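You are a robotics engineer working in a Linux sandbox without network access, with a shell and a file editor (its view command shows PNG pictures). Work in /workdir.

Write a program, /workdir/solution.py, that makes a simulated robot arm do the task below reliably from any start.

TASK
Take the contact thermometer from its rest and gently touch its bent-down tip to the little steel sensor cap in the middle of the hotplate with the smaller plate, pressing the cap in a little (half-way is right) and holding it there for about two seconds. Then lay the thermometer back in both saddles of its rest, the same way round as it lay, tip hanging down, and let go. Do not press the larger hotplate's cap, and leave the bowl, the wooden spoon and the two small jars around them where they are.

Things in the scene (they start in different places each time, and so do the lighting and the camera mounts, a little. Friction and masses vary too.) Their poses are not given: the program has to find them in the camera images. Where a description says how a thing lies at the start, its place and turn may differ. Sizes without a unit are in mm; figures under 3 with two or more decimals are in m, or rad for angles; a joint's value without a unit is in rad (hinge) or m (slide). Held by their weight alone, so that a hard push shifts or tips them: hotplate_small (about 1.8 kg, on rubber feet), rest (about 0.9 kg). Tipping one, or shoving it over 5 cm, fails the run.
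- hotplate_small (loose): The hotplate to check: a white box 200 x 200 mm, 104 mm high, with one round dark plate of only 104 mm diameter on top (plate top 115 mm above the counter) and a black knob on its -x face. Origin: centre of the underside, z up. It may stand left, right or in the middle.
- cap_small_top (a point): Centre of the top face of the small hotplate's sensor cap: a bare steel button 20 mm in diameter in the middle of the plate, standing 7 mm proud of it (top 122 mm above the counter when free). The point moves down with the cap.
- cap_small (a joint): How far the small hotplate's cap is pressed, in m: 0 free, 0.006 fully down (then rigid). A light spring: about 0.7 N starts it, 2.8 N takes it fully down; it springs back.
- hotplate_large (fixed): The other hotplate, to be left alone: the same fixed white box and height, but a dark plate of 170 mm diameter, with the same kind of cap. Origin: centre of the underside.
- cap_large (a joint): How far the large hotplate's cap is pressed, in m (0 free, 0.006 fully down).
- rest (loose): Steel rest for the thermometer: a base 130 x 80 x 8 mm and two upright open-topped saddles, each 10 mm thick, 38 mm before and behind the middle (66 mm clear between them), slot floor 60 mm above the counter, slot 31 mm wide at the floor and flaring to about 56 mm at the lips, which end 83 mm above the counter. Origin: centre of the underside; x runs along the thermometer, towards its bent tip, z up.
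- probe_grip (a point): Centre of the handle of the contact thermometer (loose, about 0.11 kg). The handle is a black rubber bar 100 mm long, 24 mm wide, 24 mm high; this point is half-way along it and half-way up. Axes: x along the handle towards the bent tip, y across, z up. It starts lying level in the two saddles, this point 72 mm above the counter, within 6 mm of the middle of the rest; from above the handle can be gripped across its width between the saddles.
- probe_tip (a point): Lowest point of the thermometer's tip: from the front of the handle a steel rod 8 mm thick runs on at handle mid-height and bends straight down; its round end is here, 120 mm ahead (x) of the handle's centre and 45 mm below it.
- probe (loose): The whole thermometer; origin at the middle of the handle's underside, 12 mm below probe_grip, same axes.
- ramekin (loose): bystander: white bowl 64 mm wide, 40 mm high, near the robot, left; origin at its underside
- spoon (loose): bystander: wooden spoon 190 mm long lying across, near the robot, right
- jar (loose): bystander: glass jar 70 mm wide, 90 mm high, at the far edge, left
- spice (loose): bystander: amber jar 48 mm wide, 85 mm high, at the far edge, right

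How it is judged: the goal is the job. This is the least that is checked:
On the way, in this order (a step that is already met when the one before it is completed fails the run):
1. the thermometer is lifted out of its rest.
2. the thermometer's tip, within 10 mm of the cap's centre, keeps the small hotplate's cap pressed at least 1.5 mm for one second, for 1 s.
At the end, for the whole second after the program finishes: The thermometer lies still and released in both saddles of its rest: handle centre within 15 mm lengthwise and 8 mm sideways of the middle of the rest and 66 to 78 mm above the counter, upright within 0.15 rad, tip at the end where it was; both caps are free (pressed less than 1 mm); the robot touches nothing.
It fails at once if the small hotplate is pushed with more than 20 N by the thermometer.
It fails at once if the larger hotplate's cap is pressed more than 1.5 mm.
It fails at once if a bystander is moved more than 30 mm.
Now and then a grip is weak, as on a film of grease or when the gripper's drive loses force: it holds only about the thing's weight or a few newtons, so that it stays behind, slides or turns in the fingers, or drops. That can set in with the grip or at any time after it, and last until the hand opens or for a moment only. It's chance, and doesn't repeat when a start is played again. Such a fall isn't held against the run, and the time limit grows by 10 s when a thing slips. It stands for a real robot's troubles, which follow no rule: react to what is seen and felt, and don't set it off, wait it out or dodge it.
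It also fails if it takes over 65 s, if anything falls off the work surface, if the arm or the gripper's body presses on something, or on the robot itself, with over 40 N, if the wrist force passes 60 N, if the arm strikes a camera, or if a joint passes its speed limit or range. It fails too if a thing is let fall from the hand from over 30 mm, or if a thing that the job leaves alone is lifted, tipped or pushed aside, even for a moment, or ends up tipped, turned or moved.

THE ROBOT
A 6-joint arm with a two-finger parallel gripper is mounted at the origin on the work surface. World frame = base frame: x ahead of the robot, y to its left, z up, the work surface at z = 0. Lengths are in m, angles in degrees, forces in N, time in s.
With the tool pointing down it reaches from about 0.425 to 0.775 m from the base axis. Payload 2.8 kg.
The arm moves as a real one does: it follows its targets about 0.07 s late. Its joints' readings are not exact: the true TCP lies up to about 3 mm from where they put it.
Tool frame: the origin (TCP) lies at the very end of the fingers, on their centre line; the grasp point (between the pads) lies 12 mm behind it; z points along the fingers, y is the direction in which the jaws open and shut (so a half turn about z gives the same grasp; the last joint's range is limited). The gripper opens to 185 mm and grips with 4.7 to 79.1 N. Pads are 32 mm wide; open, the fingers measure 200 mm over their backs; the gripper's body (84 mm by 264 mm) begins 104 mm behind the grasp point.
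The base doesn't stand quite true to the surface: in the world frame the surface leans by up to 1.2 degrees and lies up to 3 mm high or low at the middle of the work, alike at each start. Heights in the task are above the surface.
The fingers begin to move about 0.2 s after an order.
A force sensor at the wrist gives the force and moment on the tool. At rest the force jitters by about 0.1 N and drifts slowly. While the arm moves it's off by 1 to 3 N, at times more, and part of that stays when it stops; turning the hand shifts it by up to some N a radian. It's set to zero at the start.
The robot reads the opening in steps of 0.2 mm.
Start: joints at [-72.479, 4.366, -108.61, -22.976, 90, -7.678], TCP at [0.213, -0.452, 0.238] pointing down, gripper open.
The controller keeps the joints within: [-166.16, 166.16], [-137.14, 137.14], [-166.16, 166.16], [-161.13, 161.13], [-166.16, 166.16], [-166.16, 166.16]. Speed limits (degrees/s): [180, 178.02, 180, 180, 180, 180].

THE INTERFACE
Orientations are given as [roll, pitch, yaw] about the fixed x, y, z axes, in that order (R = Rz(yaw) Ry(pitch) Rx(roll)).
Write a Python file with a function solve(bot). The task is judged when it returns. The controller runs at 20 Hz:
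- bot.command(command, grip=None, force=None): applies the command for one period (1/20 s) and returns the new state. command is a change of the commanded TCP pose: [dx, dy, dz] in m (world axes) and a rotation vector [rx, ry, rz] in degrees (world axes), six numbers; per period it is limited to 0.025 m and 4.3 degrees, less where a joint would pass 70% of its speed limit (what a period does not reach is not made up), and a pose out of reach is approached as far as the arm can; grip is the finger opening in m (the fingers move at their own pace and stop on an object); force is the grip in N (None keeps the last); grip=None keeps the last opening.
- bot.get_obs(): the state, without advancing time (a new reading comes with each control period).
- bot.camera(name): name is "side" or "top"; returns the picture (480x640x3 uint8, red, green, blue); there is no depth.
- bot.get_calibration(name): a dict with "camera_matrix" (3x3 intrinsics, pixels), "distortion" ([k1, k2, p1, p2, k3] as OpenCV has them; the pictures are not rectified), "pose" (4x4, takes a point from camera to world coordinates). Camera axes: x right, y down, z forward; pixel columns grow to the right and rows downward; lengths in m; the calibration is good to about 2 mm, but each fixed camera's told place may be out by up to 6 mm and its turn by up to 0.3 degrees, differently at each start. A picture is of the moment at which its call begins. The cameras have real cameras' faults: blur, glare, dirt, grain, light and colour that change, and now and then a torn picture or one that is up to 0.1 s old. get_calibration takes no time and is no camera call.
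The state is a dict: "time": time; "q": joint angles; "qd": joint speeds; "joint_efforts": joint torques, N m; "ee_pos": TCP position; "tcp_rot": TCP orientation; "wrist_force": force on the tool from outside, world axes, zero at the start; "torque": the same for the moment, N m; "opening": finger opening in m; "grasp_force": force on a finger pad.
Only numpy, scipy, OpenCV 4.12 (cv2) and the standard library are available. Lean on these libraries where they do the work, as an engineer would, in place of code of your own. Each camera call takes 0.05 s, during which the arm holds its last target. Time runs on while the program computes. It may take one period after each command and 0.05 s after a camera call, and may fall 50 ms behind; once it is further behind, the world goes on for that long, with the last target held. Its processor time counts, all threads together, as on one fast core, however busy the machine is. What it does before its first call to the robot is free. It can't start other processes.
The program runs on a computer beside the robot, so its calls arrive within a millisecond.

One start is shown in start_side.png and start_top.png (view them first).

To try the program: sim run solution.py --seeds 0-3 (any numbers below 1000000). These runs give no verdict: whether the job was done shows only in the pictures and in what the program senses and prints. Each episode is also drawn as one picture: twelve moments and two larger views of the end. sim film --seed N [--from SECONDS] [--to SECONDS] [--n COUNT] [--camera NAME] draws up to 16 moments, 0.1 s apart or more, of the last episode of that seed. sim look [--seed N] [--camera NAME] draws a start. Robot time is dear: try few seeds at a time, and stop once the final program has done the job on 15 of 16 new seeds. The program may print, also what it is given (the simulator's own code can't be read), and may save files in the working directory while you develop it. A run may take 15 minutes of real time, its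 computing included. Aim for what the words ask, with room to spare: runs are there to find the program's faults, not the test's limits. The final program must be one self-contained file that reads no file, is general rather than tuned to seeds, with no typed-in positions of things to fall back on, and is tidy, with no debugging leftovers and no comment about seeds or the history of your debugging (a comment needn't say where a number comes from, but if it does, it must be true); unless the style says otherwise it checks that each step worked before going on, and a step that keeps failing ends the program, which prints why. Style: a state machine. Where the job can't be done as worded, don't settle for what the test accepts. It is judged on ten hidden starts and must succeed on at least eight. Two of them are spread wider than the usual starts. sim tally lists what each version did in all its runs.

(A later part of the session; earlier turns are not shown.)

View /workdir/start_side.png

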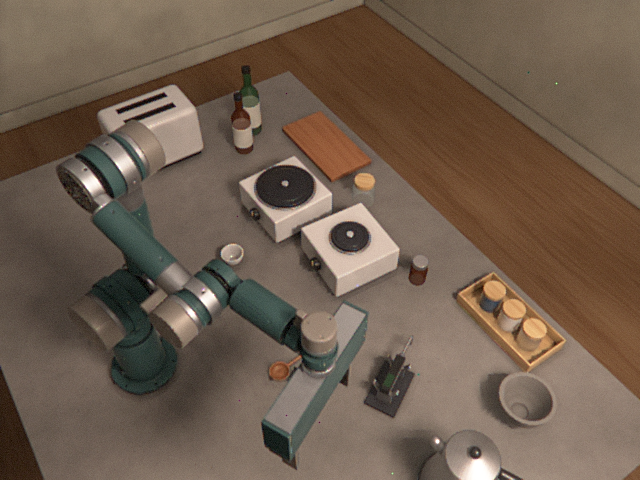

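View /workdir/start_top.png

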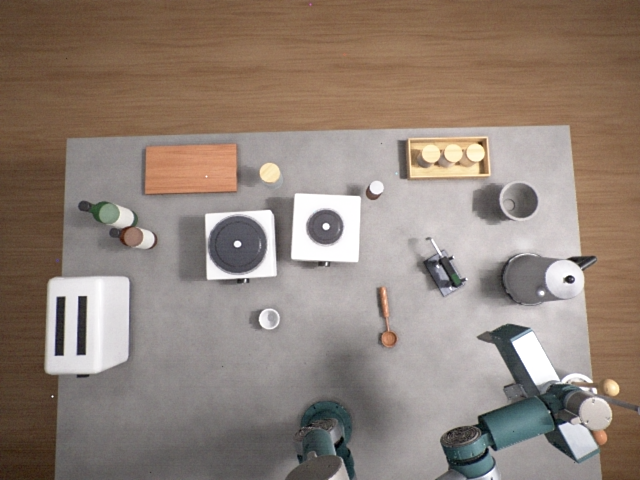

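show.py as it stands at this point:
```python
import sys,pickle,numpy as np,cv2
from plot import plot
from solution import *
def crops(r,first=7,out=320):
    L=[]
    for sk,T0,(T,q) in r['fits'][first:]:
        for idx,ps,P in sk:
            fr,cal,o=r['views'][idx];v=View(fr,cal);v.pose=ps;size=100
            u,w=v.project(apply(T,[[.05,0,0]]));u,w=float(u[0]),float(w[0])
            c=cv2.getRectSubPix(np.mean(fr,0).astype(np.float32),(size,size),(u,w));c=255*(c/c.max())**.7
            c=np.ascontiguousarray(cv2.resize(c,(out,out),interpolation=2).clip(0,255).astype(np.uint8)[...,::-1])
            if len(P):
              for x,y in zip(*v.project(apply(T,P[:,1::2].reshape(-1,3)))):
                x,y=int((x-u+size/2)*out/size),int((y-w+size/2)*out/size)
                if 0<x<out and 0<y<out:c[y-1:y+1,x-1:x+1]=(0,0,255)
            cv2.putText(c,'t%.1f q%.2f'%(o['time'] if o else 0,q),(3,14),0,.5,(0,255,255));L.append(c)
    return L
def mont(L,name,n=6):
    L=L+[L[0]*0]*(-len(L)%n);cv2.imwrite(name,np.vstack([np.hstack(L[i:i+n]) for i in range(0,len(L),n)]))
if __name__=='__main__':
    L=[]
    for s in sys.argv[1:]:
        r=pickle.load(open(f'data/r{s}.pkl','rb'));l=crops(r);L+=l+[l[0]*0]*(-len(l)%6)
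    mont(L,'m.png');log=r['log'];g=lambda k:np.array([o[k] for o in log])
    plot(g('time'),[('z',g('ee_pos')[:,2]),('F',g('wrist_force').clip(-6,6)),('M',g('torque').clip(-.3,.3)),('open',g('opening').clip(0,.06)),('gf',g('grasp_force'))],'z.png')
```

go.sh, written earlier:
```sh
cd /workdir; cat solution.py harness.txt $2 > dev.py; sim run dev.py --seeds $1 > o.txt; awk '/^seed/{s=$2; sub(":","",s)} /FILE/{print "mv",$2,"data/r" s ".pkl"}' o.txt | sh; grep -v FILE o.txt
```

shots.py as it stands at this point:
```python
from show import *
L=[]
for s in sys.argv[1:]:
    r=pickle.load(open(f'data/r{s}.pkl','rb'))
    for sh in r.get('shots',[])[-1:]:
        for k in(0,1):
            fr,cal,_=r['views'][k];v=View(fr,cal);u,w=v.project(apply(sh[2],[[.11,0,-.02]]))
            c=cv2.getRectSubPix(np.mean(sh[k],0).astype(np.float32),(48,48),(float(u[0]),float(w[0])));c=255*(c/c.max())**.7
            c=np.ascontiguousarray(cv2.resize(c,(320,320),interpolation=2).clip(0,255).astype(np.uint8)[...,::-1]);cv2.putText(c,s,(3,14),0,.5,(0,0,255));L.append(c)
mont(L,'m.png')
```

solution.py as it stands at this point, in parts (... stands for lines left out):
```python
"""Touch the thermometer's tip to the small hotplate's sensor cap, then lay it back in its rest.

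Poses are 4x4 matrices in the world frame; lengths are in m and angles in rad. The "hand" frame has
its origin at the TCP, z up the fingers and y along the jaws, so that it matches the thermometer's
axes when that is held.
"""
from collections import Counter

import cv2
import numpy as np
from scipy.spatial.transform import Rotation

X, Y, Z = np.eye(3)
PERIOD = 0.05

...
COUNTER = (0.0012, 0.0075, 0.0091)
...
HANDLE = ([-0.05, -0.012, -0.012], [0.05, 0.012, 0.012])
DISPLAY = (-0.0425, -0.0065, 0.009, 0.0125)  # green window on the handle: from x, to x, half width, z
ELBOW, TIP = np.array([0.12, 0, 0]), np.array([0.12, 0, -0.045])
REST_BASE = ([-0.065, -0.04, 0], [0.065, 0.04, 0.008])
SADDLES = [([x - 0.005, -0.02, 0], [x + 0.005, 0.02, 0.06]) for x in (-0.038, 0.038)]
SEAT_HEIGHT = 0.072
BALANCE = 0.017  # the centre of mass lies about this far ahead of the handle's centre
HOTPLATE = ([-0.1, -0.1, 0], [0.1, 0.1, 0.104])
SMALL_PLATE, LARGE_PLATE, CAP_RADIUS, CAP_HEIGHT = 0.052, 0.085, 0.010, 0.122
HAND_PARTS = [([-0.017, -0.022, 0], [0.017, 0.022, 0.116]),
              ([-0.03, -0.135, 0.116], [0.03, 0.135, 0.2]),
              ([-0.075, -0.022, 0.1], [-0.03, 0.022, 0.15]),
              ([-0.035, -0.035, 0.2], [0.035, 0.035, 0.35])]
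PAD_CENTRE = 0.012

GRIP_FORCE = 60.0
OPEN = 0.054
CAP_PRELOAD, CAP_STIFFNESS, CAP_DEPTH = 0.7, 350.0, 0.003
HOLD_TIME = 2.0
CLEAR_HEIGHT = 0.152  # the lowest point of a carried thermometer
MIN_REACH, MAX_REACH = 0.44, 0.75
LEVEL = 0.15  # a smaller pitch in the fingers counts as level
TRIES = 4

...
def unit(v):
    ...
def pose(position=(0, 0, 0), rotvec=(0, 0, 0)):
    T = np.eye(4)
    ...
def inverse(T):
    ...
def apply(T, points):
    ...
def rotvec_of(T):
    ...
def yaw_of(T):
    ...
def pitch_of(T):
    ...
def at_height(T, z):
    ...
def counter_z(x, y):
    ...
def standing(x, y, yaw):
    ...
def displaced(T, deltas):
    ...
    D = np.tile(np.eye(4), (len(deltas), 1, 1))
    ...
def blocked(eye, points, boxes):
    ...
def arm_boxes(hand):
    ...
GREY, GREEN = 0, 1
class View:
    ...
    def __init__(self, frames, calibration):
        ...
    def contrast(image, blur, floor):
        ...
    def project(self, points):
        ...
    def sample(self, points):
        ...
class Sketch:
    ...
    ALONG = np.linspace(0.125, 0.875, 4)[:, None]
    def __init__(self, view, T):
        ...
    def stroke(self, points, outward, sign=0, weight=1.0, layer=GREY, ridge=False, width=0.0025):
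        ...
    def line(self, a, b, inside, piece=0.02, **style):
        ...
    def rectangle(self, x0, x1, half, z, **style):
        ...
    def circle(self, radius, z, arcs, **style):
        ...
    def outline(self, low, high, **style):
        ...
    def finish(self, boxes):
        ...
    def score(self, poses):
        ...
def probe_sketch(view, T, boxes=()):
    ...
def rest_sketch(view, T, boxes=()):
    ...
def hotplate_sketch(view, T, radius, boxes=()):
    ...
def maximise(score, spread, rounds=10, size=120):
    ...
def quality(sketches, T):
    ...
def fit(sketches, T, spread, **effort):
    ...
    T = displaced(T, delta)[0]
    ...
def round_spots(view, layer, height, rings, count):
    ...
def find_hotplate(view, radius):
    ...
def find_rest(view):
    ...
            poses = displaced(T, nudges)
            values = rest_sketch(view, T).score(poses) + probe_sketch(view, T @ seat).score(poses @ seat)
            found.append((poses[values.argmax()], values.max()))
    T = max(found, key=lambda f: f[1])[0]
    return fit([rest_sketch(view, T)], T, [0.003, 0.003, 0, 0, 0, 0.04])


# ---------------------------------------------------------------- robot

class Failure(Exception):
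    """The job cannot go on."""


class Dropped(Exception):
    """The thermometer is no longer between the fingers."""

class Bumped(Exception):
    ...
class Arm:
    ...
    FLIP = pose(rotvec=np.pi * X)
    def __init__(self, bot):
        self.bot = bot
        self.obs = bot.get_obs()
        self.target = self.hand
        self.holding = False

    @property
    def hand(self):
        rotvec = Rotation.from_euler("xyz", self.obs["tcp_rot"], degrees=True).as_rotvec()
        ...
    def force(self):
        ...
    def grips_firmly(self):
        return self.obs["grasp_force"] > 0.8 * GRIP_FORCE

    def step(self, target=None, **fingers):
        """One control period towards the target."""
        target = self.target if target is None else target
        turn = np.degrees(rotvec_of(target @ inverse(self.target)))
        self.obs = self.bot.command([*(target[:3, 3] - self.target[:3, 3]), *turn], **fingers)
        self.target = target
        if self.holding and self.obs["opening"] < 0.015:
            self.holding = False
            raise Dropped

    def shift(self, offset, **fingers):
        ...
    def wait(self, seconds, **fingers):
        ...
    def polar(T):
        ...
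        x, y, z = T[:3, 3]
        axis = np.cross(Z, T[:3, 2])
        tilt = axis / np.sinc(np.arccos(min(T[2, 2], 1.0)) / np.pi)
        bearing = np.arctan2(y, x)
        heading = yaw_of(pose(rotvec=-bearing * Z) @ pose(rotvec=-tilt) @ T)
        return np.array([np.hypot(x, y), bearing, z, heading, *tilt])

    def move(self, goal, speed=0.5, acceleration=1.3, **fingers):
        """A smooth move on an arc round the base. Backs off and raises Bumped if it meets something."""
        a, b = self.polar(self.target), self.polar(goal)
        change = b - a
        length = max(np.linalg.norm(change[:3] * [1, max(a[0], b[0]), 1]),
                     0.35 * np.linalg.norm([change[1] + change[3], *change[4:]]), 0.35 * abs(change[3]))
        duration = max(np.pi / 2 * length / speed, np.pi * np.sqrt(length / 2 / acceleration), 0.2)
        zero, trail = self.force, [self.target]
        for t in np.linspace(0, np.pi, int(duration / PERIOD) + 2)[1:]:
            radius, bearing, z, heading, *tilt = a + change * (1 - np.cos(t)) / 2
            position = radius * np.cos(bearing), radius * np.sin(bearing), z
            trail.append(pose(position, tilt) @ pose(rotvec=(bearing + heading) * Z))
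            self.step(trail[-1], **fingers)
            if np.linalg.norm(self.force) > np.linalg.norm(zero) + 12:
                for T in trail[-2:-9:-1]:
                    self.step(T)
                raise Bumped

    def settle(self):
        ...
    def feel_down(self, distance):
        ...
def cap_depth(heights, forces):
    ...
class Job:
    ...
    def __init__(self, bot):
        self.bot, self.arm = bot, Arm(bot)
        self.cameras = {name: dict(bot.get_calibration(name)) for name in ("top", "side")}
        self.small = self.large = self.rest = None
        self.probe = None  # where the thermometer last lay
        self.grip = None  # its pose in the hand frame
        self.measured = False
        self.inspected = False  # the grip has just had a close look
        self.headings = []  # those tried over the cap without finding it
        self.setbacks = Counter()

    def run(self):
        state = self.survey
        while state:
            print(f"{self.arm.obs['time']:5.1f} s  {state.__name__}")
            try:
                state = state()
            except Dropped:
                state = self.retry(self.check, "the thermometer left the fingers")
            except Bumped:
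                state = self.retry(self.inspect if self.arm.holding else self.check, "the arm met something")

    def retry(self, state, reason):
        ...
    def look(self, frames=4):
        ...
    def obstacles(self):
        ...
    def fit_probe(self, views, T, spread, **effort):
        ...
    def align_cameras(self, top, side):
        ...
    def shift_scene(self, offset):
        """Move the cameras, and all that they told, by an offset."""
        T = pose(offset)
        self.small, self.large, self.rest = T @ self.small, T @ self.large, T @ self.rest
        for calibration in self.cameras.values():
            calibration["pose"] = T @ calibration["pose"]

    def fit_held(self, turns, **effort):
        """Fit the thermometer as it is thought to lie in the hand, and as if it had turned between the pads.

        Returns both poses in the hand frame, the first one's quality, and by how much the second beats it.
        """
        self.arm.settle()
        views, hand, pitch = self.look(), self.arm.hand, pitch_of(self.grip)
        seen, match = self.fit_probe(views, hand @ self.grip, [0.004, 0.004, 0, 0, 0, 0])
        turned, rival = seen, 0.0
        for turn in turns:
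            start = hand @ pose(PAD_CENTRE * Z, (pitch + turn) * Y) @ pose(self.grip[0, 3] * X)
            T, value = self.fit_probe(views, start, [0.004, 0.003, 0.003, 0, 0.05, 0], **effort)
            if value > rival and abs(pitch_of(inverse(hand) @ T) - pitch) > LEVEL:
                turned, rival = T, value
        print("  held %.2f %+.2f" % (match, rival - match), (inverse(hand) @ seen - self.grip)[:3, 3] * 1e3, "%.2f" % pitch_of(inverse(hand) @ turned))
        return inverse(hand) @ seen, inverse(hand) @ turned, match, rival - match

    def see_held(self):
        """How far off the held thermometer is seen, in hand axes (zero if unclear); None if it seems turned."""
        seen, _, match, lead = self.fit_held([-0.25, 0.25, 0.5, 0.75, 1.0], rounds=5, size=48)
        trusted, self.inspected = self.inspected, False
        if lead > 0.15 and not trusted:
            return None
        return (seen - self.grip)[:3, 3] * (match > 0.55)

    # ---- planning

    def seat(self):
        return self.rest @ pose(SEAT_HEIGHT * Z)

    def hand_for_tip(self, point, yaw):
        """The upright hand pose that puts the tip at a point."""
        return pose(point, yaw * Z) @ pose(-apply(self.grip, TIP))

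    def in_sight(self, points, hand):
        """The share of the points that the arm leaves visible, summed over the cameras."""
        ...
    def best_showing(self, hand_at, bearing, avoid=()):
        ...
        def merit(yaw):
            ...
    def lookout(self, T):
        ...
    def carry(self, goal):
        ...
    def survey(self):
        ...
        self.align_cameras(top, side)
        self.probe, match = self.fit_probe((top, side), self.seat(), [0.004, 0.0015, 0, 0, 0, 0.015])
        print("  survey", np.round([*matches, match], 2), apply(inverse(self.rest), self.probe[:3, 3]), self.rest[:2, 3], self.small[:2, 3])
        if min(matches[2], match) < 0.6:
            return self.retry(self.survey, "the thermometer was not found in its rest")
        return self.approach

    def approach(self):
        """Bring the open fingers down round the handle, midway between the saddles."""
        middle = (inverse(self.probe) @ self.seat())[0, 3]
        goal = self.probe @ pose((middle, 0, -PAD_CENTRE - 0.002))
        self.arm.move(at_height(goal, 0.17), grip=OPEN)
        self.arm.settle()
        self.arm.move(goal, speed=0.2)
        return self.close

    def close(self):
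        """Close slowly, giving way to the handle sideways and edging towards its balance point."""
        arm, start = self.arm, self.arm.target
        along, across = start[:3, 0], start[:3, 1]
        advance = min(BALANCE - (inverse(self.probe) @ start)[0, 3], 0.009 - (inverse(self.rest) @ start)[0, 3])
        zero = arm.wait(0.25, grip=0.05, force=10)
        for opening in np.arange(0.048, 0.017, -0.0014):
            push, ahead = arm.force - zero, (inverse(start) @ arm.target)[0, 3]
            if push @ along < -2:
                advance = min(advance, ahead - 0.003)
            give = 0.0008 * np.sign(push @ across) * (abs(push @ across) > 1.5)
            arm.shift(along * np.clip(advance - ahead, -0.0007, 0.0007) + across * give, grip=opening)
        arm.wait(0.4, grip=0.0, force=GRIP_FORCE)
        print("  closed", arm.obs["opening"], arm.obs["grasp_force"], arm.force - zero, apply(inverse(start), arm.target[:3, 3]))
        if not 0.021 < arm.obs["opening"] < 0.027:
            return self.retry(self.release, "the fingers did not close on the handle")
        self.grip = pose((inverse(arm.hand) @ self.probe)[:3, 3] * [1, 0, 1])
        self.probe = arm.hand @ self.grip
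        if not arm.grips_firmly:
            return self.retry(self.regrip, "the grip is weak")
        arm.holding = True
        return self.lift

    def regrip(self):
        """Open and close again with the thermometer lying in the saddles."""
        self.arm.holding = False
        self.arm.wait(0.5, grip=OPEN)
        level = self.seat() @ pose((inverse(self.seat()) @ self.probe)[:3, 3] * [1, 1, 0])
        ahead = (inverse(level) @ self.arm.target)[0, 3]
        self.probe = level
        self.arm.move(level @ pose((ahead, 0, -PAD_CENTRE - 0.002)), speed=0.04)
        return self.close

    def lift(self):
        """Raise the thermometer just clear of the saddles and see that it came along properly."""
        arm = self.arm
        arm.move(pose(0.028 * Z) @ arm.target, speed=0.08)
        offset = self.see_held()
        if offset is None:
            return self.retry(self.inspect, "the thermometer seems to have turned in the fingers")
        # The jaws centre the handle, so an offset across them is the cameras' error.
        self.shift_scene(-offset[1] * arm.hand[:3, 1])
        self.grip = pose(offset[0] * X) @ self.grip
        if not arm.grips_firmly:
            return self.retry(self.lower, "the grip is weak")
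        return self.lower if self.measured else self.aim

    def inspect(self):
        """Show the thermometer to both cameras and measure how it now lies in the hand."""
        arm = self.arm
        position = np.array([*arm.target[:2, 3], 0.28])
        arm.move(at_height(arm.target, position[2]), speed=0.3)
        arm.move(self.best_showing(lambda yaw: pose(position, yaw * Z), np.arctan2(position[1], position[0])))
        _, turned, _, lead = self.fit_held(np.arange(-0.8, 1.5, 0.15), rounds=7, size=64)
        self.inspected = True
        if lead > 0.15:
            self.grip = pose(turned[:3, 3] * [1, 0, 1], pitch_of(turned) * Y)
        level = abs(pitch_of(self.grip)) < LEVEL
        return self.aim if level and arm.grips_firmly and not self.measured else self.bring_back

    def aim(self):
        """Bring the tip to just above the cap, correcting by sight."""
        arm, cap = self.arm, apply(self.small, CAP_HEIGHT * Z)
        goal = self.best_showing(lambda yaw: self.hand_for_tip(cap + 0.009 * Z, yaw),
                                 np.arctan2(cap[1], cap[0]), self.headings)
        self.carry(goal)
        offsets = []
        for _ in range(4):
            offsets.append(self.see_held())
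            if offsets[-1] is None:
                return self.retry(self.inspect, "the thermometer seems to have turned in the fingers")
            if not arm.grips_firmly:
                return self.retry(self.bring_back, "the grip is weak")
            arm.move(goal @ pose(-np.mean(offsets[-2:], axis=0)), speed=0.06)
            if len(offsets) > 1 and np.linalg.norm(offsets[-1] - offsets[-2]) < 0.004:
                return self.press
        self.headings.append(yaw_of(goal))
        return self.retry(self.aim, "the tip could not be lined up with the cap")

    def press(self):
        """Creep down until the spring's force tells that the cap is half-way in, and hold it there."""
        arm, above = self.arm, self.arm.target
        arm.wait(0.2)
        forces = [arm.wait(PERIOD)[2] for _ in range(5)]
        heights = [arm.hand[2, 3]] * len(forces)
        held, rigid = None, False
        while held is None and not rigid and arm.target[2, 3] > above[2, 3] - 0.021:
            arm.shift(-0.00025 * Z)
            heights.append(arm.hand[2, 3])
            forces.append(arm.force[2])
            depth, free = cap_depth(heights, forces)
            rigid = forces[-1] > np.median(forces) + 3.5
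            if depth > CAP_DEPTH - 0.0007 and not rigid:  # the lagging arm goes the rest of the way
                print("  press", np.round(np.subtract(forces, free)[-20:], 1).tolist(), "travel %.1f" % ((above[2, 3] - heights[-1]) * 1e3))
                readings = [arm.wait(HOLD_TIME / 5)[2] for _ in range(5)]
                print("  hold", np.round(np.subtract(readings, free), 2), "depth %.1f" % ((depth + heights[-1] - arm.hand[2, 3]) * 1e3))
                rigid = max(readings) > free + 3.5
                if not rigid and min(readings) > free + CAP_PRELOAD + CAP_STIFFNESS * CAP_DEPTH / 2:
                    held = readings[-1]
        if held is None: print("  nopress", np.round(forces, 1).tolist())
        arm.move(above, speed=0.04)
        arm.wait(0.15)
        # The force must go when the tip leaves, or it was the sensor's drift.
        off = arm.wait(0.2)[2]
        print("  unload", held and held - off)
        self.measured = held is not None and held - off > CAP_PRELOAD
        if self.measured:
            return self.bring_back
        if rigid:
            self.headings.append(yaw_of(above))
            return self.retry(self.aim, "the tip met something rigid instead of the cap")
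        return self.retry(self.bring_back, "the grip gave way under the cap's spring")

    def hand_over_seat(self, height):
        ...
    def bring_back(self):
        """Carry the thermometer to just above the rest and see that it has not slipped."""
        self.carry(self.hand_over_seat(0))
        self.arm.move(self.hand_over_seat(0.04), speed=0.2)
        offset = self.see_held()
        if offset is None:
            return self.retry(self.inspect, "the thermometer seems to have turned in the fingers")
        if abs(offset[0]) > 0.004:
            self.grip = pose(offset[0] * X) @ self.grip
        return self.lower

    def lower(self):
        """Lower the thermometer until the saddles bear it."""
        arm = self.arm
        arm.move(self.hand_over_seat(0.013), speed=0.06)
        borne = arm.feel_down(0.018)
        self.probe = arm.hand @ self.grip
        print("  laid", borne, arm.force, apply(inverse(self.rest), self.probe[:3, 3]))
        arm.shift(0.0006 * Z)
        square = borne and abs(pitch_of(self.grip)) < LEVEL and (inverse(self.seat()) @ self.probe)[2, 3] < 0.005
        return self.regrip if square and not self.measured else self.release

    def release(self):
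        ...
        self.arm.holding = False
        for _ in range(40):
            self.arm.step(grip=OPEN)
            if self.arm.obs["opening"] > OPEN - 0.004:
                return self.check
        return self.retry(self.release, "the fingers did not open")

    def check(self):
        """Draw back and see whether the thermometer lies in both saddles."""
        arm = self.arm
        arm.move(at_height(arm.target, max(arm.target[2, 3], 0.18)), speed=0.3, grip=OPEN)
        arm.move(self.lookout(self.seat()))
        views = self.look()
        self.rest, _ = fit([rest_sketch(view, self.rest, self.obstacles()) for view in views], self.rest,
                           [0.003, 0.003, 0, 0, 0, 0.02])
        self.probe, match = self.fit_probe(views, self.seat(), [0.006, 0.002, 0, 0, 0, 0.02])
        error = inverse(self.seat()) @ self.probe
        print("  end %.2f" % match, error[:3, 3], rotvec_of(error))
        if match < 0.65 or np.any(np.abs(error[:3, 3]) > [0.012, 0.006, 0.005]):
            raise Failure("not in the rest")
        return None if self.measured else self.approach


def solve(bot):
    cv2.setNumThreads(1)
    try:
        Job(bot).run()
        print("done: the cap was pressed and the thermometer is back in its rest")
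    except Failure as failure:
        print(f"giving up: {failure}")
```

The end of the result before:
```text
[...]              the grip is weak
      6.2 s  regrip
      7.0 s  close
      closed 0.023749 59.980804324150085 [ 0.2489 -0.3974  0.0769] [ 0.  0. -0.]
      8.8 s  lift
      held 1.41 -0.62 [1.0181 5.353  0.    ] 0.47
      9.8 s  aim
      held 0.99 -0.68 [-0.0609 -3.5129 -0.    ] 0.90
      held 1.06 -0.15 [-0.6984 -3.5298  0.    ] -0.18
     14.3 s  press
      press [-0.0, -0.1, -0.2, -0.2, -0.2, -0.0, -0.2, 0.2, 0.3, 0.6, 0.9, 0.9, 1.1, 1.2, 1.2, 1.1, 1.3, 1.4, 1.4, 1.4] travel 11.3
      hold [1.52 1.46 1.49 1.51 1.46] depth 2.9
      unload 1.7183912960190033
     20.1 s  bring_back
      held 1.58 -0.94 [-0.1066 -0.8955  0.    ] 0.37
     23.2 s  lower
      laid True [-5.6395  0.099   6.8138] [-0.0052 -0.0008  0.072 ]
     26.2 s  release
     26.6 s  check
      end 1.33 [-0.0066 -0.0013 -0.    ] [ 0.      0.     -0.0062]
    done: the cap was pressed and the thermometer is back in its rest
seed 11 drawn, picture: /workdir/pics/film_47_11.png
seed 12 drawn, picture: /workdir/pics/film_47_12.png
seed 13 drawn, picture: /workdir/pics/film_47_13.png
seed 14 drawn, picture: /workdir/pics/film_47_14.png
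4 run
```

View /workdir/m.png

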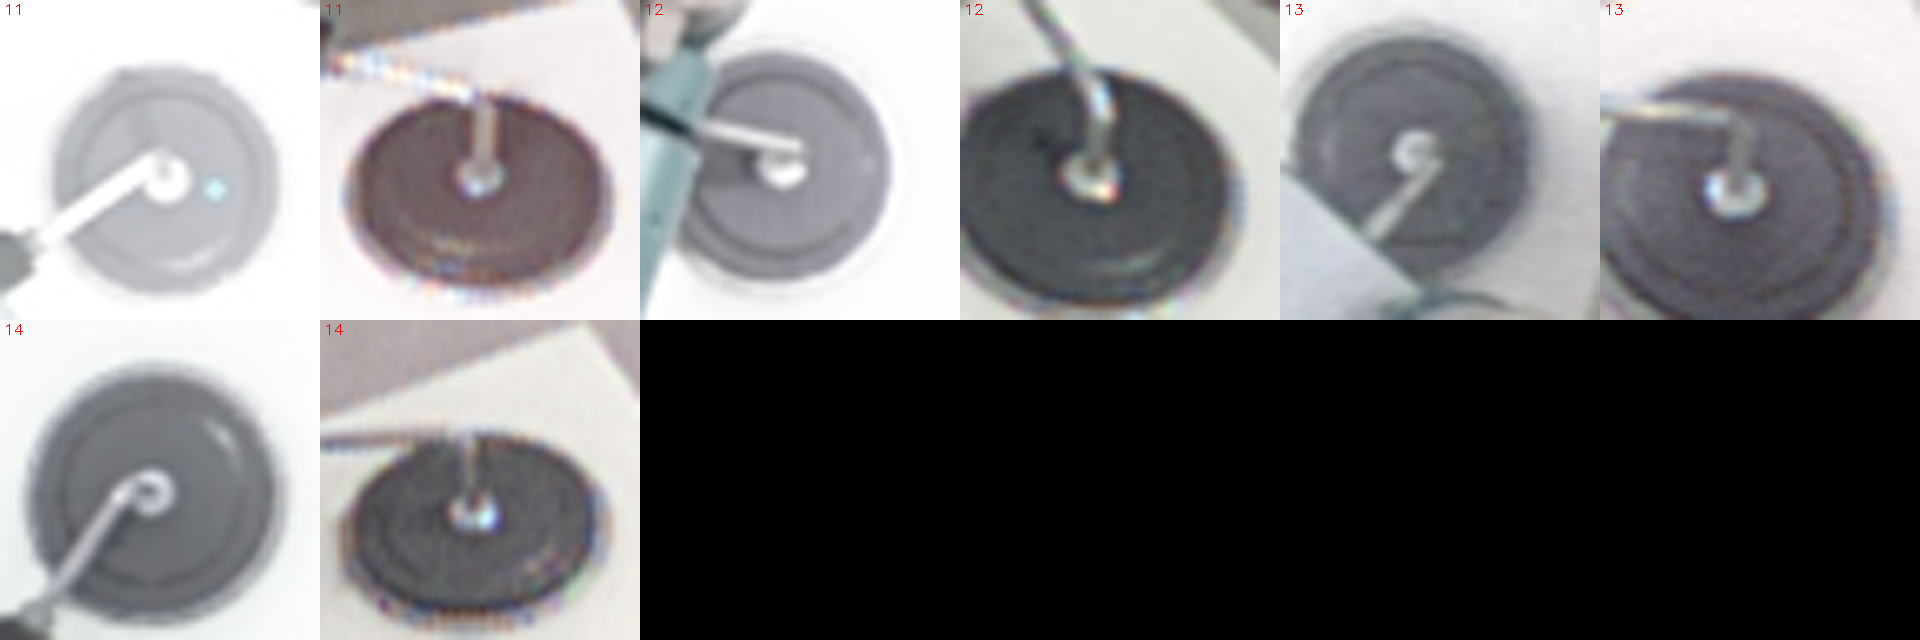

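```bash
cd /workdir; python3 - <<'E'
import pickle,numpy as np
for s in (11,13,14,16,10):
    log=pickle.load(open(f'data/r{s}.pkl','rb'))['log'];out=[];last=-9
    for o in log:
        if abs(o['grasp_force']-last)>3: out.append('%.2f:%.0f'%(o['time'],o['grasp_force']));last=o['grasp_force']
    print(s,' '.join(out))
E
sed -i 's/CAP_DEPTH - 0.0007/CAP_DEPTH - 0.0003/; s/> 0.8 \* GRIP_FORCE/> 0.9 * GRIP_FORCE/' solution.py
cat > drop.txt <<'E'
_d={'t0':None,'n':0}
def _tamper(s,c,k):
    o=_rec['log'][-1] if _rec['log'] else None
    if o is None:return k
    if _d['t0'] is None and o['grasp_force']>55 and o['ee_pos'][2]>.15:
        _d['t0']=o['time']+[.7,1.2,.9,4.5,1.5,2.8][int(abs(s.b.get_calibration('top')['pose'][0,3])*1e5)%6]
    if _d['t0'] and o['time']>_d['t0'] and _d['n']<7:
        _d['n']+=1
        if _d['n']==1:print('  FORCED DROP',o['time'],o['ee_pos'])
        return dict(k,grip=.0255 if _d['n']<7 else 0.0)
    return k
E
bash go.sh 17-22 drop.txt | grep -v "^      [a-z]"
```

```text
11 1.19:0 6.69:10 6.74:60 24.43:0
13 1.18:0 5.67:10 5.72:60 7.39:45 7.44:11 7.49:60 29.02:0
14 1.20:0 5.80:10 5.85:60 6.00:52 6.05:46 6.45:0 8.35:10 8.40:60 26.42:0
16 1.19:0 6.94:10 6.99:60 7.14:37 7.19:32 7.59:0 9.49:10 9.54:60 24.82:0
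10 1.23:0 6.42:10 6.53:60 6.62:34 6.67:7 7.38:0 12.91:10 13.01:60 32.04:10 32.24:0
seed 17: ran (16.38 s, 1.08 s of it while the program computed)
  peaks (forces smoothed over 0.04 s; joint_speed as a share of its limit): {'wrist_N': 4.13, 'joint_speed': 0.37}
  printed:
      0.0 s  survey
      0.5 s  approach
      4.8 s  close
      6.6 s  lift
      7.7 s  aim
      FORCED DROP 11.075 [0.5991 0.1003 0.1683]
             the grip is weak
     11.7 s  bring_back
             the thermometer left the fingers
     12.2 s  check
    giving up: not in the rest
seed 18: ran (11.37 s, 0.92 s of it while the program computed)
  peaks (forces smoothed over 0.04 s; joint_speed as a share of its limit): {'wrist_N': 5.53, 'joint_speed': 0.41}
  printed:
      0.0 s  survey
      0.5 s  approach
      3.5 s  close
      5.3 s  lift
      6.4 s  aim
      FORCED DROP 7.75 [ 0.5475 -0.2733  0.1837]
             the thermometer left the fingers
      8.3 s  check
    giving up: not in the rest
seed 19: ran (15.83 s, 1.03 s of it while the program computed)
  peaks (forces smoothed over 0.04 s; joint_speed as a share of its limit): {'wrist_N': 3.82, 'joint_speed': 0.25}
  printed:
      0.0 s  survey
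      0.5 s  approach
      6.0 s  close
      7.8 s  lift
      8.8 s  aim
      FORCED DROP 12.275 [ 0.3905 -0.3253  0.1843]
             the grip is weak
     13.0 s  bring_back
             the thermometer left the fingers
     13.2 s  check
    giving up: not in the rest
seed 20: ran (16.18 s, 0.88 s of it while the program computed)
  peaks (forces smoothed over 0.04 s; joint_speed as a share of its limit): {'wrist_N': 3.26, 'joint_speed': 0.37}
  printed:
      0.0 s  survey
      0.5 s  approach
      4.8 s  close
             the grip is weak
      6.6 s  regrip
      7.3 s  close
      9.1 s  lift
     10.2 s  aim
      FORCED DROP 11.525 [0.5673 0.1414 0.1848]
             the thermometer left the fingers
     12.1 s  check
    giving up: not in the rest
seed 21: ran (13.24 s, 0.84 s of it while the program computed)
  peaks (forces smoothed over 0.04 s; joint_speed as a share of its limit): {'wrist_N': 6.37, 'joint_speed': 0.24}
  printed:
      0.0 s  survey
      0.5 s  approach
      5.3 s  close
      7.1 s  lift
      8.2 s  aim
      FORCED DROP 9.4417 [0.6455 0.1243 0.1835]
             the thermometer left the fingers
     10.0 s  check
    giving up: not in the rest
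seed 22: ran (15.34 s, 1.09 s of it while the program computed)
  peaks (forces smoothed over 0.04 s; joint_speed as a share of its limit): {'wrist_N': 4.05, 'joint_speed': 0.45}
  printed:
      0.0 s  survey
      0.5 s  approach
      4.5 s  close
      6.3 s  lift
      7.4 s  aim
      FORCED DROP 10.7833 [0.4257 0.3275 0.1718]
             the grip is weak
     11.4 s  bring_back
             the thermometer left the fingers
     11.9 s  check
    giving up: not in the rest
seed 17 drawn, picture: /workdir/pics/film_53_17.png
seed 18 drawn, picture: /workdir/pics/film_53_18.png
seed 19 drawn, picture: /workdir/pics/film_53_19.png
seed 20 drawn, picture: /workdir/pics/film_53_20.png
seed 21 drawn, picture: /workdir/pics/film_53_21.png
seed 22 drawn, picture: /workdir/pics/film_53_22.png
6 run
```

```bash
cd /workdir; python3 - <<'E'
from show import *
L=[]
for s in range(17,23):
    r=pickle.load(open(f'data/r{s}.pkl','rb'));o=[o for o in r['log'] if o['grasp_force']>50][-1]
    for fr,cal,_ in r['views'][-2:]:
        v=View(fr,cal);u,w=v.project(np.array([[o['ee_pos'][0]+.03,o['ee_pos'][1],.05]]))
        c=cv2.getRectSubPix(fr[0],(160,160),(float(u[0]),float(w[0])));L.append(cv2.resize(c,(480,480),interpolation=2)[...,::-1])
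    pickle.dump(r,open(f'data/drop{s}.pkl','wb'))
mont(L,'m.png',4)
E
```

View /workdir/m.png

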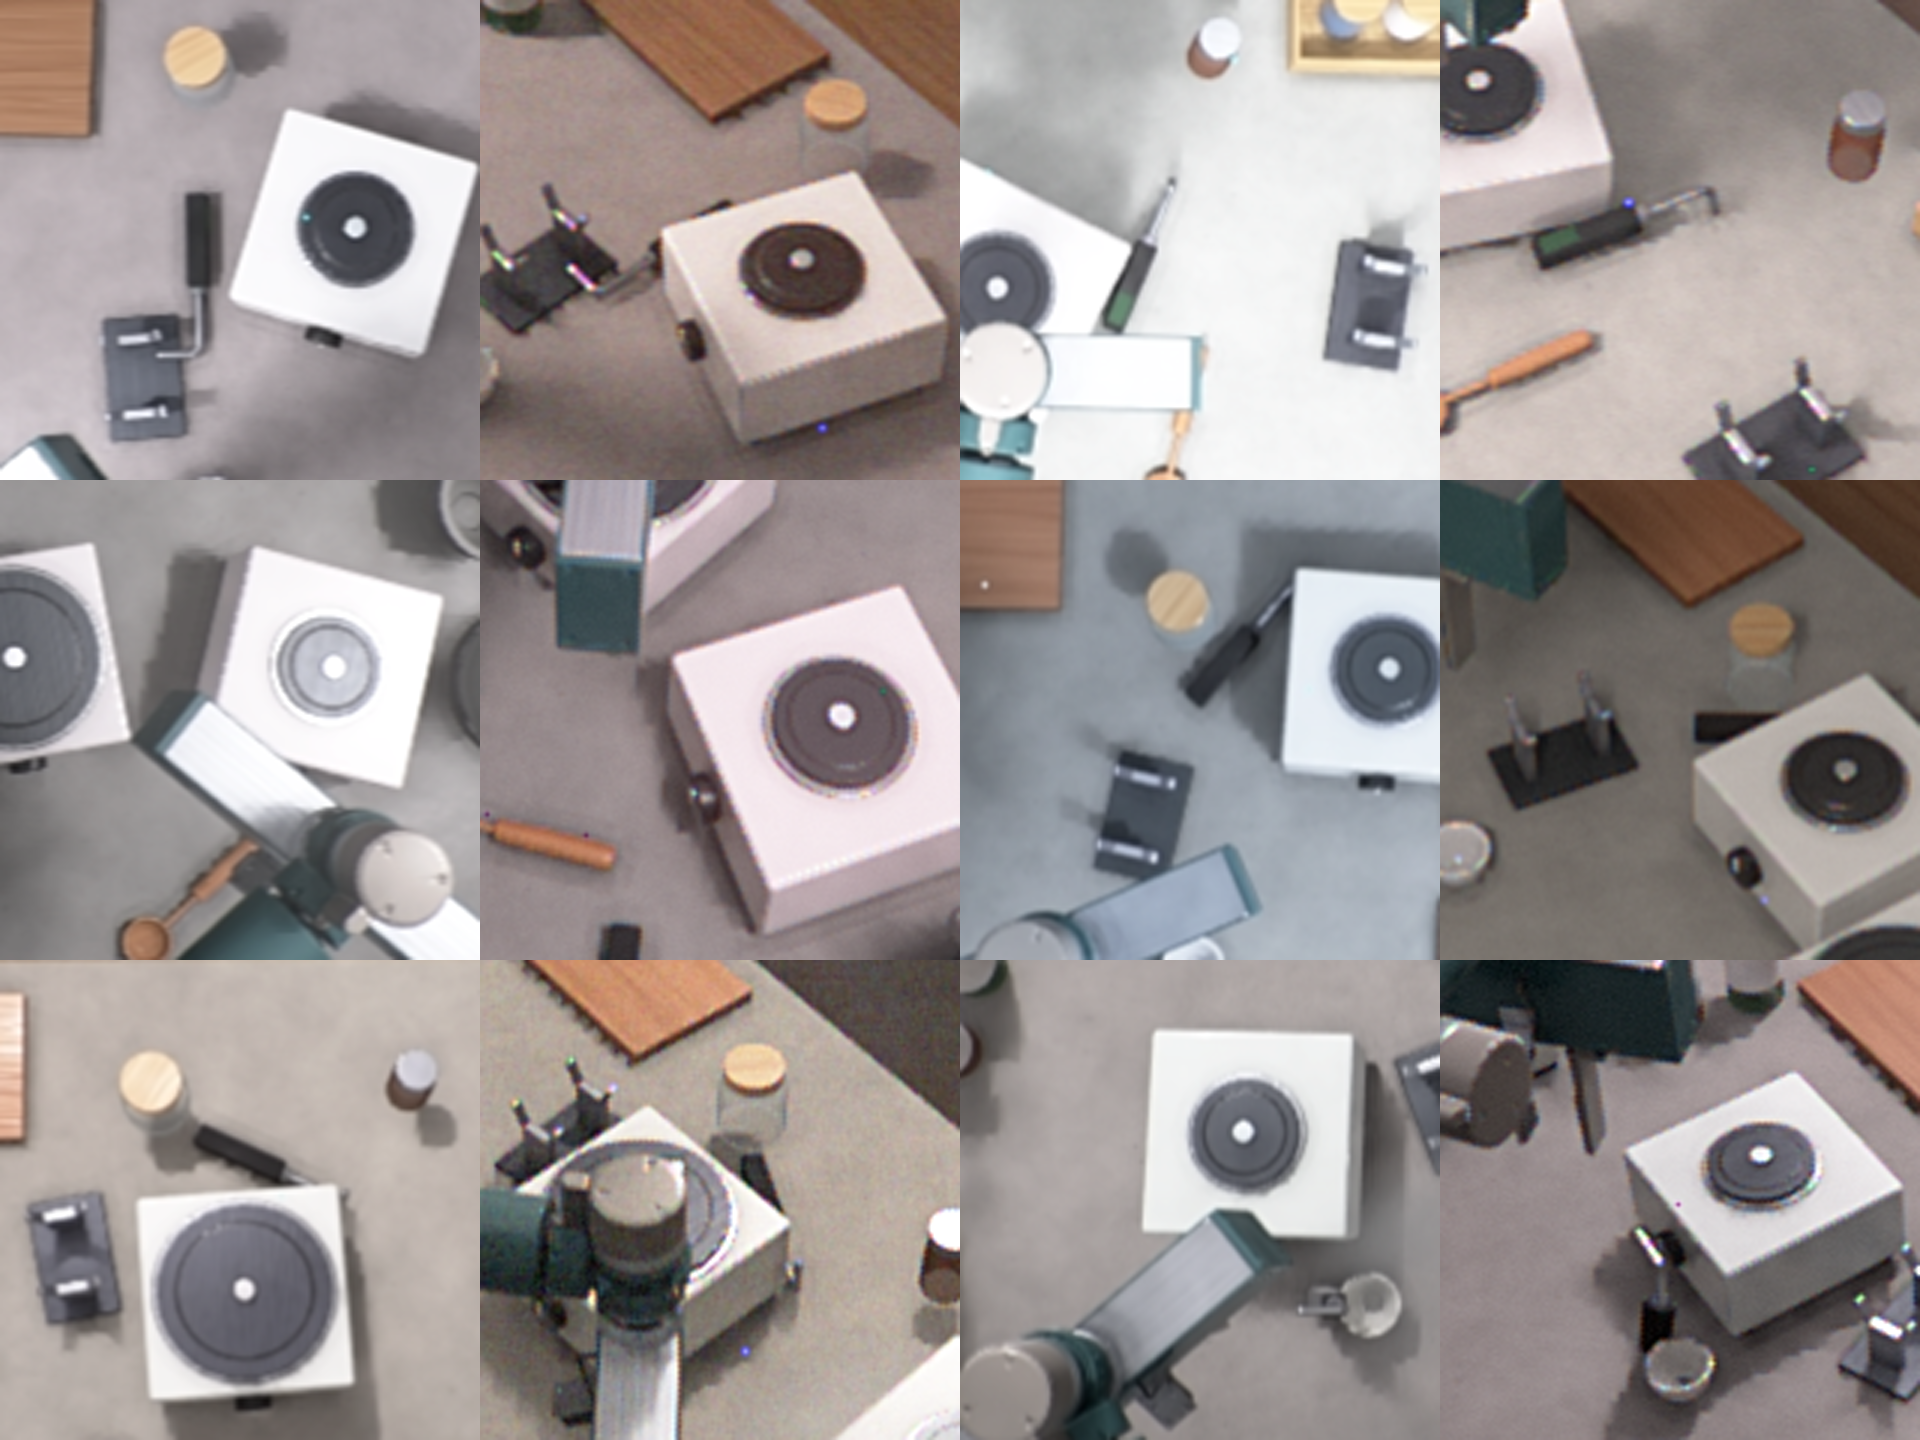

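```bash
cd /workdir; cat > pad.txt <<'E'
def _close(self):
    a=self.arm;base=a.target
    a.wait(.3)
    for d in (0,.008,.016,.024,.032):
        a.move(pose(-d*Z)@base,speed=.05);a.wait(.8,grip=0.0,force=10)
        print('depth',.014+d,a.obs['opening'],a.obs['grasp_force'],a.force);a.wait(.5,grip=.05)
    a.move(at_height(pose(rotvec=-.6*Z)@pose((.5,0,0),-.3*Z),.25)@np.eye(4)) if False else None
    a.move(at_height(a.target,.25),grip=.15);a.wait(.6);self.look()
Job.close=_close
E
bash go.sh 18 pad.txt; python3 - <<'E'
from show import *
r=pickle.load(open('data/r18.pkl','rb'));L=[]
for fr,cal,o in r['views'][-2:]:
    v=View(fr,cal);u,w=v.project(o['ee_pos'][None]+[0,0,.04]);L.append(cv2.resize(cv2.getRectSubPix(fr[0],(130,130),(float(u[0]),float(w[0]))),(650,650),interpolation=2)[...,::-1])
mont(L,'m.png',2)
E
```

View /workdir/m.png

```text
seed 18: ran (14.97 s, 0.68 s of it while the program computed)
  peaks (forces smoothed over 0.04 s; joint_speed as a share of its limit): {'wrist_N': 8.16, 'joint_speed': 0.36}
  printed:
      0.0 s  survey
      survey [1.8  1.78 1.85 1.35] [ 0.0046 -0.0017  0.072 ] [ 0.5196 -0.3731] [0.5226 0.0235]
      0.5 s  approach
      3.5 s  _close
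    depth 0.014 0.023936 9.993443638086319 [-0.1581 -0.8914 -1.2057]
    depth 0.022 0.023936 9.995034635066986 [-2.9488  1.2836  7.0367]
    depth 0.03 0.023749 9.995991289615631 [ 0.4944 -1.4318  1.2906]
    depth 0.038 0.023188 9.998417347669601 [-2.1856  0.8218  5.4323]
    depth 0.046 0.023188 9.999935030937195 [ 0.1237 -0.4087  1.3602]
    done: the cap was pressed and the thermometer is back in its rest
seed 18 drawn, picture: /workdir/pics/film_54_18.png
1 run
```

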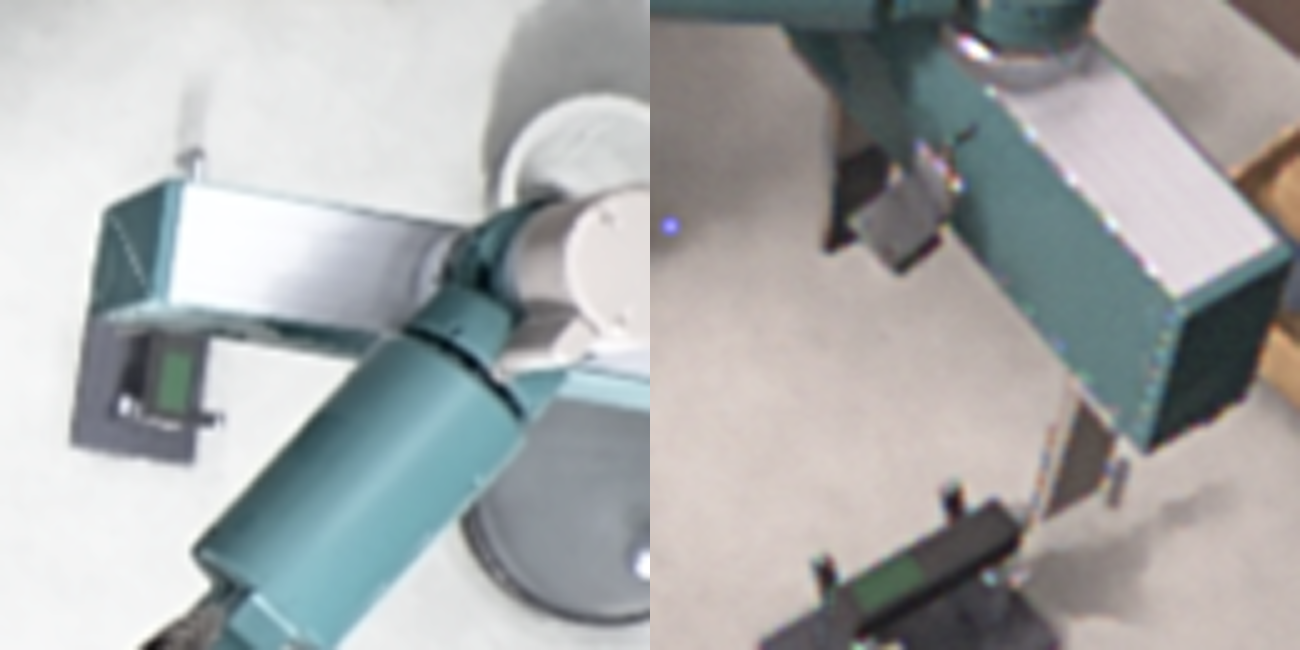

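```bash
cd /workdir; python3 - <<'E'
s=open('solution.py').read()
def rep(a,b):
    global s
    assert a in s,a
    s=s.replace(a,b,1)
def between(a,b,new):
    global s
    i=s.index(a);j=s.index(b,i);s=s[:i]+new+s[j:]
rep("PAD_CENTRE = 0.012\n","")
rep("OPEN = 0.054\n","GRIP_DEPTH = 0.025  # from the ends of the fingers to the handle's axis\nOPEN = 0.054\n")
rep('''        if self.holding and self.obs["opening"] < 0.015:''','''        self.faltered = self.holding and (self.faltered or not self.grips_firmly)
        if self.holding and self.obs["opening"] < 0.015:''')
rep('''        self.holding = False

    @property
    def hand''','''        self.holding = False
        self.faltered = False  # the present grip has been weak at some time

    @property
    def hand''')
rep("speed=0.5, acceleration=1.3, **fingers","speed=0.5, **fingers")
rep("        duration = max(","        acceleration = 0.7 if self.faltered else 1.3\n        duration = max(")
rep('''

# ---------------------------------------------------------------- robot''','''

def upright_guesses(views, count=4):
    """The likeliest poses of a thermometer lying display up: on the counter, on the rest or on a hotplate."""
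    back = (DISPLAY[0] + DISPLAY[1]) / 2
    turns = np.outer(np.linspace(-np.pi, np.pi, 72, endpoint=False), [0, 0, 0, 0, 0, 1])
    found = []
    for height, pitch in ((0.018, -0.19), (SEAT_HEIGHT, 0), (0.122, -0.19)):
        lying = pose(height * Z, pitch * Y) @ pose(-back * X)
        for x, y, _ in round_spots(views[0], GREEN, height + 0.012, [(0.013, 0.012, -1)], 5):
            for poses in np.split(displaced(standing(x, y, 0), turns) @ lying, 6):
                values = sum(probe_sketch(view, poses[6]).score(poses) for view in views)
                found.append((poses[values.argmax()], values.max()))
    return [T for T, _ in sorted(found, key=lambda f: -f[1])[:count]]


# ---------------------------------------------------------------- robot''')
between("    def fit_held(","    def see_held(",'''    def fit_held(self, slips, **effort):
        """Fit the thermometer as it is thought to lie in the hand, and as if it had slipped by each (drop, turn).

        Returns both poses in the hand frame, the first one's quality, and by how much the second beats it.
        """
        self.arm.settle()
        views, hand = self.look(), self.arm.hand
        seen, match = self.fit_probe(views, hand @ self.grip, [0.004, 0.004, 0, 0, 0, 0])
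        slipped, rival = seen, 0.0
        for drop, turn in slips:
            start = hand @ pose((self.grip[2, 3] - drop) * Z, turn * Y) @ pose(-self.grip[2, 3] * Z) @ self.grip
            T, value = self.fit_probe(views, start, [0.004, 0.003, 0.003, 0, 0.05, 0], **effort)
            change = inverse(hand @ self.grip) @ T
            if value > rival and (abs(pitch_of(change)) > LEVEL or change[2, 3] < -0.008):
                slipped, rival = T, value
        print("  held %.2f %+.2f" % (match, rival - match), (inverse(hand) @ seen - self.grip)[:3, 3] * 1e3, "%.2f %.4f" % (pitch_of(inverse(hand) @ slipped), (inverse(hand) @ slipped)[2, 3]))
        return inverse(hand) @ seen, inverse(hand) @ slipped, match, rival - match

''')
rep("None if it seems turned.","None if it has slipped.")
rep("self.fit_held([-0.25, 0.25, 0.5, 0.75, 1.0], rounds=5, size=48)","self.fit_held(product((0, 0.012, 0.024), (-0.25, 0, 0.25, 0.5, 0.75, 1.0)),\n                                             rounds=4, size=40)")
rep("from collections import Counter\n","from collections import Counter\nfrom itertools import product\n")
between("        _, turned, _, lead","        level = abs",'''        _, slipped, _, lead = self.fit_held(product((0, 0.012, 0.024), np.arange(-0.8, 1.5, 0.2)), rounds=6, size=48)
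        self.inspected = True
        if lead > 0.15:
            self.grip = pose(slipped[:3, 3] * [1, 0, 1], pitch_of(slipped) * Y)
''')
rep('''        level = abs(pitch_of(self.grip)) < LEVEL
        return self.aim if level and''','''        secure = abs(pitch_of(self.grip)) < LEVEL and self.grip[2, 3] > 0.006
        return self.aim if secure and''')
s=s.replace("seems to have turned in the fingers","seems to have slipped in the fingers")
rep('''    def hand_for_tip(''','''    def is_seated(self, T):
        error = inverse(self.seat()) @ T
        return np.all(np.abs(error[:3, 3]) < [0.012, 0.006, 0.005]) and np.linalg.norm(rotvec_of(error)) < 0.12

    def standoff(self):
        """The gap at which to slow to a creep; wider if the thermometer may have slid."""
        return 0.022 if self.arm.faltered else 0.012

    def fits_round(self, hand):
        """Whether the open hand is clear of the counter, the hotplates and the rest, and within reach."""
        fingers = np.mgrid[-0.018:0.018:5j, -0.04:0.04:5j, 0:0.1:11j].reshape(3, -1).T
        body = np.mgrid[-0.04:0.04:3j, -0.135:0.135:12j, 0.116:0.116:1j].reshape(3, -1).T
        points = apply(hand, np.vstack([fingers, body]))
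        solids = [(self.rest, *REST_BASE)]
        solids += [(T, HOTPLATE[0], [0.1, 0.1, height]) for T in (self.small, self.large) for height in [0.104]]
        solids += [(T, [-0.085, -0.085, 0], [0.085, 0.085, CAP_HEIGHT + 0.002]) for T in (self.small, self.large)]
        solids += [(self.rest, [x - 0.005, -0.033, 0], [x + 0.005, 0.033, 0.083]) for x in (-0.038, 0.038)]
        radius, _, _, heading, *_ = Arm.polar(hand)
        return (0.38 < radius < 0.78 and abs(heading) < 2.6
                and np.all(points[:, 2] > counter_z(points[:, 0], points[:, 1]) + 0.003)
                and not blocked(apply(hand, 10 * Z), points, solids).any())

    def hand_for_tip(''')
rep("[(T, HOTPLATE[0], [0.1, 0.1, height]) for T in (self.small, self.large) for height in [0.104]]","[(T, *HOTPLATE) for T in (self.small, self.large)]")
between("    def approach(self):","    def close(",'''    def approach(self):
        """Bring the open fingers down round the handle: midway between the saddles, or wherever there is room."""
        self.in_rest = np.linalg.norm((self.probe - self.seat())[:3, 3]) < 0.03
        if self.in_rest:
            goal = self.probe @ pose(((inverse(self.probe) @ self.seat())[0, 3], 0, -GRIP_DEPTH))
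        else:
            options = (self.probe @ pose((x, 0, -depth)) for x in (BALANCE, 0.03, 0) for depth in (0.016, 0.011, 0.006))
            goal = next(filter(self.fits_round, options), None)
            if goal is None:
                raise Failure("the hand cannot get at the thermometer where it fell")
        self.arm.move(at_height(goal, max(0.17, goal[2, 3] + 0.08)), grip=OPEN)
        self.arm.settle()
        self.arm.move(goal, speed=0.2 if self.is_seated(self.probe) else 0.05)
        return self.close

''')
rep('''        advance = min(BALANCE - (inverse(self.probe) @ start)[0, 3], 0.009 - (inverse(self.rest) @ start)[0, 3])
''','''        room = 0.009 - (inverse(self.rest) @ start)[0, 3] if self.in_rest else 0.0
        advance = min(BALANCE - (inverse(self.probe) @ start)[0, 3], room)
''')
rep('''self.retry(self.regrip, "the grip is weak")''','''self.retry(self.regrip, "the grip is weak on closing")''')
between("    def regrip(self):","    def lift(",'''    def regrip(self):
        """Open, let the thermometer settle where it lies, and close again."""
        self.arm.holding = False
        self.arm.wait(0.5, grip=OPEN)
        if self.in_rest and abs(pitch_of(self.probe)) < LEVEL:
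            self.probe = self.seat() @ pose((inverse(self.seat()) @ self.probe)[:3, 3] * [1, 1, 0])
            ahead = (inverse(self.probe) @ self.arm.target)[0, 3]
            self.arm.move(self.probe @ pose((ahead, 0, -GRIP_DEPTH)), speed=0.04)
        return self.close

''')
rep('''        offset = self.see_held()
        if offset is None:
            return self.retry(self.inspect, "the thermometer seems to have slipped in the fingers")
        # The jaws''','''        if not self.in_rest:
            return self.bring_back
        offset = self.see_held()
        if offset is None:
            return self.retry(self.inspect, "the thermometer seems to have slipped in the fingers")
        # The jaws''')
rep("Raise the thermometer just clear of the saddles and see","Raise the thermometer a little and see")
rep("cap + 0.009 * Z, yaw),","cap + 0.012 * Z, yaw),")
rep("            arm.move(goal @ pose(-np.mean(offsets[-2:], axis=0)), speed=0.06)","            point = cap + self.standoff() * Z\n            arm.move(self.hand_for_tip(point, yaw_of(goal)) @ pose(-np.mean(offsets[-2:], axis=0)), speed=0.06)")
rep("        held, rigid = None, False\n","        lowest = counter_z(*self.small[:2, 3]) + CAP_HEIGHT - 0.012 - apply(self.grip, TIP)[2]\n        held, rigid = None, False\n")
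rep("arm.target[2, 3] > above[2, 3] - 0.021","arm.target[2, 3] > lowest")
rep('''        arm.move(self.hand_over_seat(0.013), speed=0.06)
        borne = arm.feel_down(0.018)
''','''        gap = self.standoff()
        arm.move(self.hand_over_seat(gap), speed=0.06)
        borne = arm.feel_down(gap + 0.005)
        self.in_rest = True
''')
rep('''        square = borne and abs(pitch_of(self.grip)) < LEVEL and (inverse(self.seat()) @ self.probe)[2, 3] < 0.005
''','''        square = borne and abs(pitch_of(self.grip)) < LEVEL and self.is_seated(self.probe)
''')
rep('''        self.measured = False
''','''        self.in_rest = True  # it was last taken from, or laid in, the rest
        self.measured = False
''')
rep('''            except Dropped:
''','''            except Dropped:
                self.probe = self.arm.hand @ self.grip
''')
between("    def check(self):","def solve(",'''    def check(self):
        """Draw back and see whether the thermometer lies in both saddles, or else where it is."""
        arm = self.arm
        arm.holding = False
        arm.move(at_height(arm.target, max(arm.target[2, 3], 0.18)), speed=0.3, grip=OPEN)
        arm.move(self.lookout(standing(*self.probe[:2, 3], yaw_of(self.probe)) @ pose(SEAT_HEIGHT * Z)))
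        views = self.look()
        rest, match = fit([rest_sketch(view, self.rest, self.obstacles()) for view in views], self.rest,
                          [0.004, 0.004, 0, 0, 0, 0.03])
        self.rest = rest if match > 0.9 else self.rest
        probe, match = self.fit_probe(views, self.seat(), [0.006, 0.002, 0, 0, 0, 0.02])
        loose, rival = max((self.fit_probe(views, T, [0.004, 0.003, 0.005, 0, 0.05, 0.04])
                            for T in upright_guesses(views)), key=lambda f: f[1])
        print("  end %.2f %.2f" % (match, rival), (inverse(self.seat()) @ probe)[:3, 3], (inverse(self.seat()) @ loose)[:3, 3], rotvec_of(inverse(self.seat()) @ loose))
        if rival > match + 0.2:
            probe, match = loose, rival
        if match < 0.65:
            return self.retry(self.check, "the thermometer is nowhere to be seen lying upright")
        self.probe = probe
        if not self.is_seated(probe):
            return self.retry(self.approach, "the thermometer is not seated in its rest")
        return None if self.measured else self.approach


''')
open('solution.py','w').write(s)
E
cat > ex6.py <<'E'
import pickle,time
from solution import *
np.set_printoptions(precision=3,suppress=True,linewidth=200)
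def hand_of(o): return pose(o['ee_pos'],Rotation.from_euler('xyz',o['tcp_rot'],degrees=True).as_rotvec())@Arm.FLIP
for n in ['drop%d'%s for s in range(17,23)]+['r%d'%s for s in (5,6,11,12,13,14,15,16)]:
    r=pickle.load(open(f'data/{n}.pkl','rb'));sk,T0,(T,q)=r['fits'][-1];views=[]
    for idx,ps,_ in sk:
        fr,cal,o=r['views'][idx];v=View(fr,cal);v.pose=ps;views.append(v)
    hid=arm_boxes(hand_of(o));t=time.process_time()
    res=[fit([probe_sketch(v,G,hid) for v in views],G,[0.004, 0.003, 0.005, 0, 0.05, 0.04]) for G in upright_guesses(views)]
    L,v=max(res,key=lambda f:f[1]);print(n,'seat %.2f loose %.2f'%(q,v),(inverse(T0)@L)[:3,3],rotvec_of(inverse(T0)@L),'%.2fs'%(time.process_time()-t))
E
python3 ex6.py
```

```text
drop17 seat 0.06 loose 0.62 [ 0.232 -0.457 -0.001] [ 0.025  0.021 -1.723] 0.43s
drop18 seat 0.20 loose 1.29 [-0.021  0.258 -0.052] [-0.018 -0.164 -0.206] 0.39s
drop19 seat 0.12 loose 0.54 [ 0.212  0.224 -0.058] [ 0.009 -0.064  0.459] 0.42s
drop20 seat 0.08 loose 0.62 [ 0.35  -0.393 -0.046] [-0.134 -0.149 -1.414] 0.40s
drop21 seat 0.10 loose 0.50 [0.154 0.309 0.061] [-0.06  -0.037 -1.758] 0.39s
drop22 seat 0.13 loose 0.53 [ 0.272  0.417 -0.053] [ 0.311 -0.103  2.556] 0.42s
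r5 seat 1.23 loose 1.24 [ 0.001 -0.001  0.   ] [-0.     0.026  0.01 ] 0.39s
r6 seat 0.85 loose 0.89 [-0.001  0.002 -0.005] [0.    0.022 0.011] 0.42s
r11 seat 1.17 loose 1.18 [-0.002 -0.003  0.002] [0.    0.017 0.025] 0.40s
r12 seat 1.44 loose 1.51 [-0.007 -0.002  0.003] [ 0.    -0.001  0.017] 0.41s
r13 seat 1.36 loose 1.41 [-0.004 -0.001  0.002] [ 0.    -0.009  0.022] 0.41s
r14 seat 1.33 loose 1.34 [-0.008 -0.002  0.002] [ 0.     0.012 -0.003] 0.40s
r15 seat 1.26 loose 1.26 [-0.    -0.001  0.001] [ 0.    -0.005  0.004] 0.41s
r16 seat 0.86 loose 0.89 [ 0.001 -0.    -0.006] [ 0.001  0.028 -0.005] 0.42s
```

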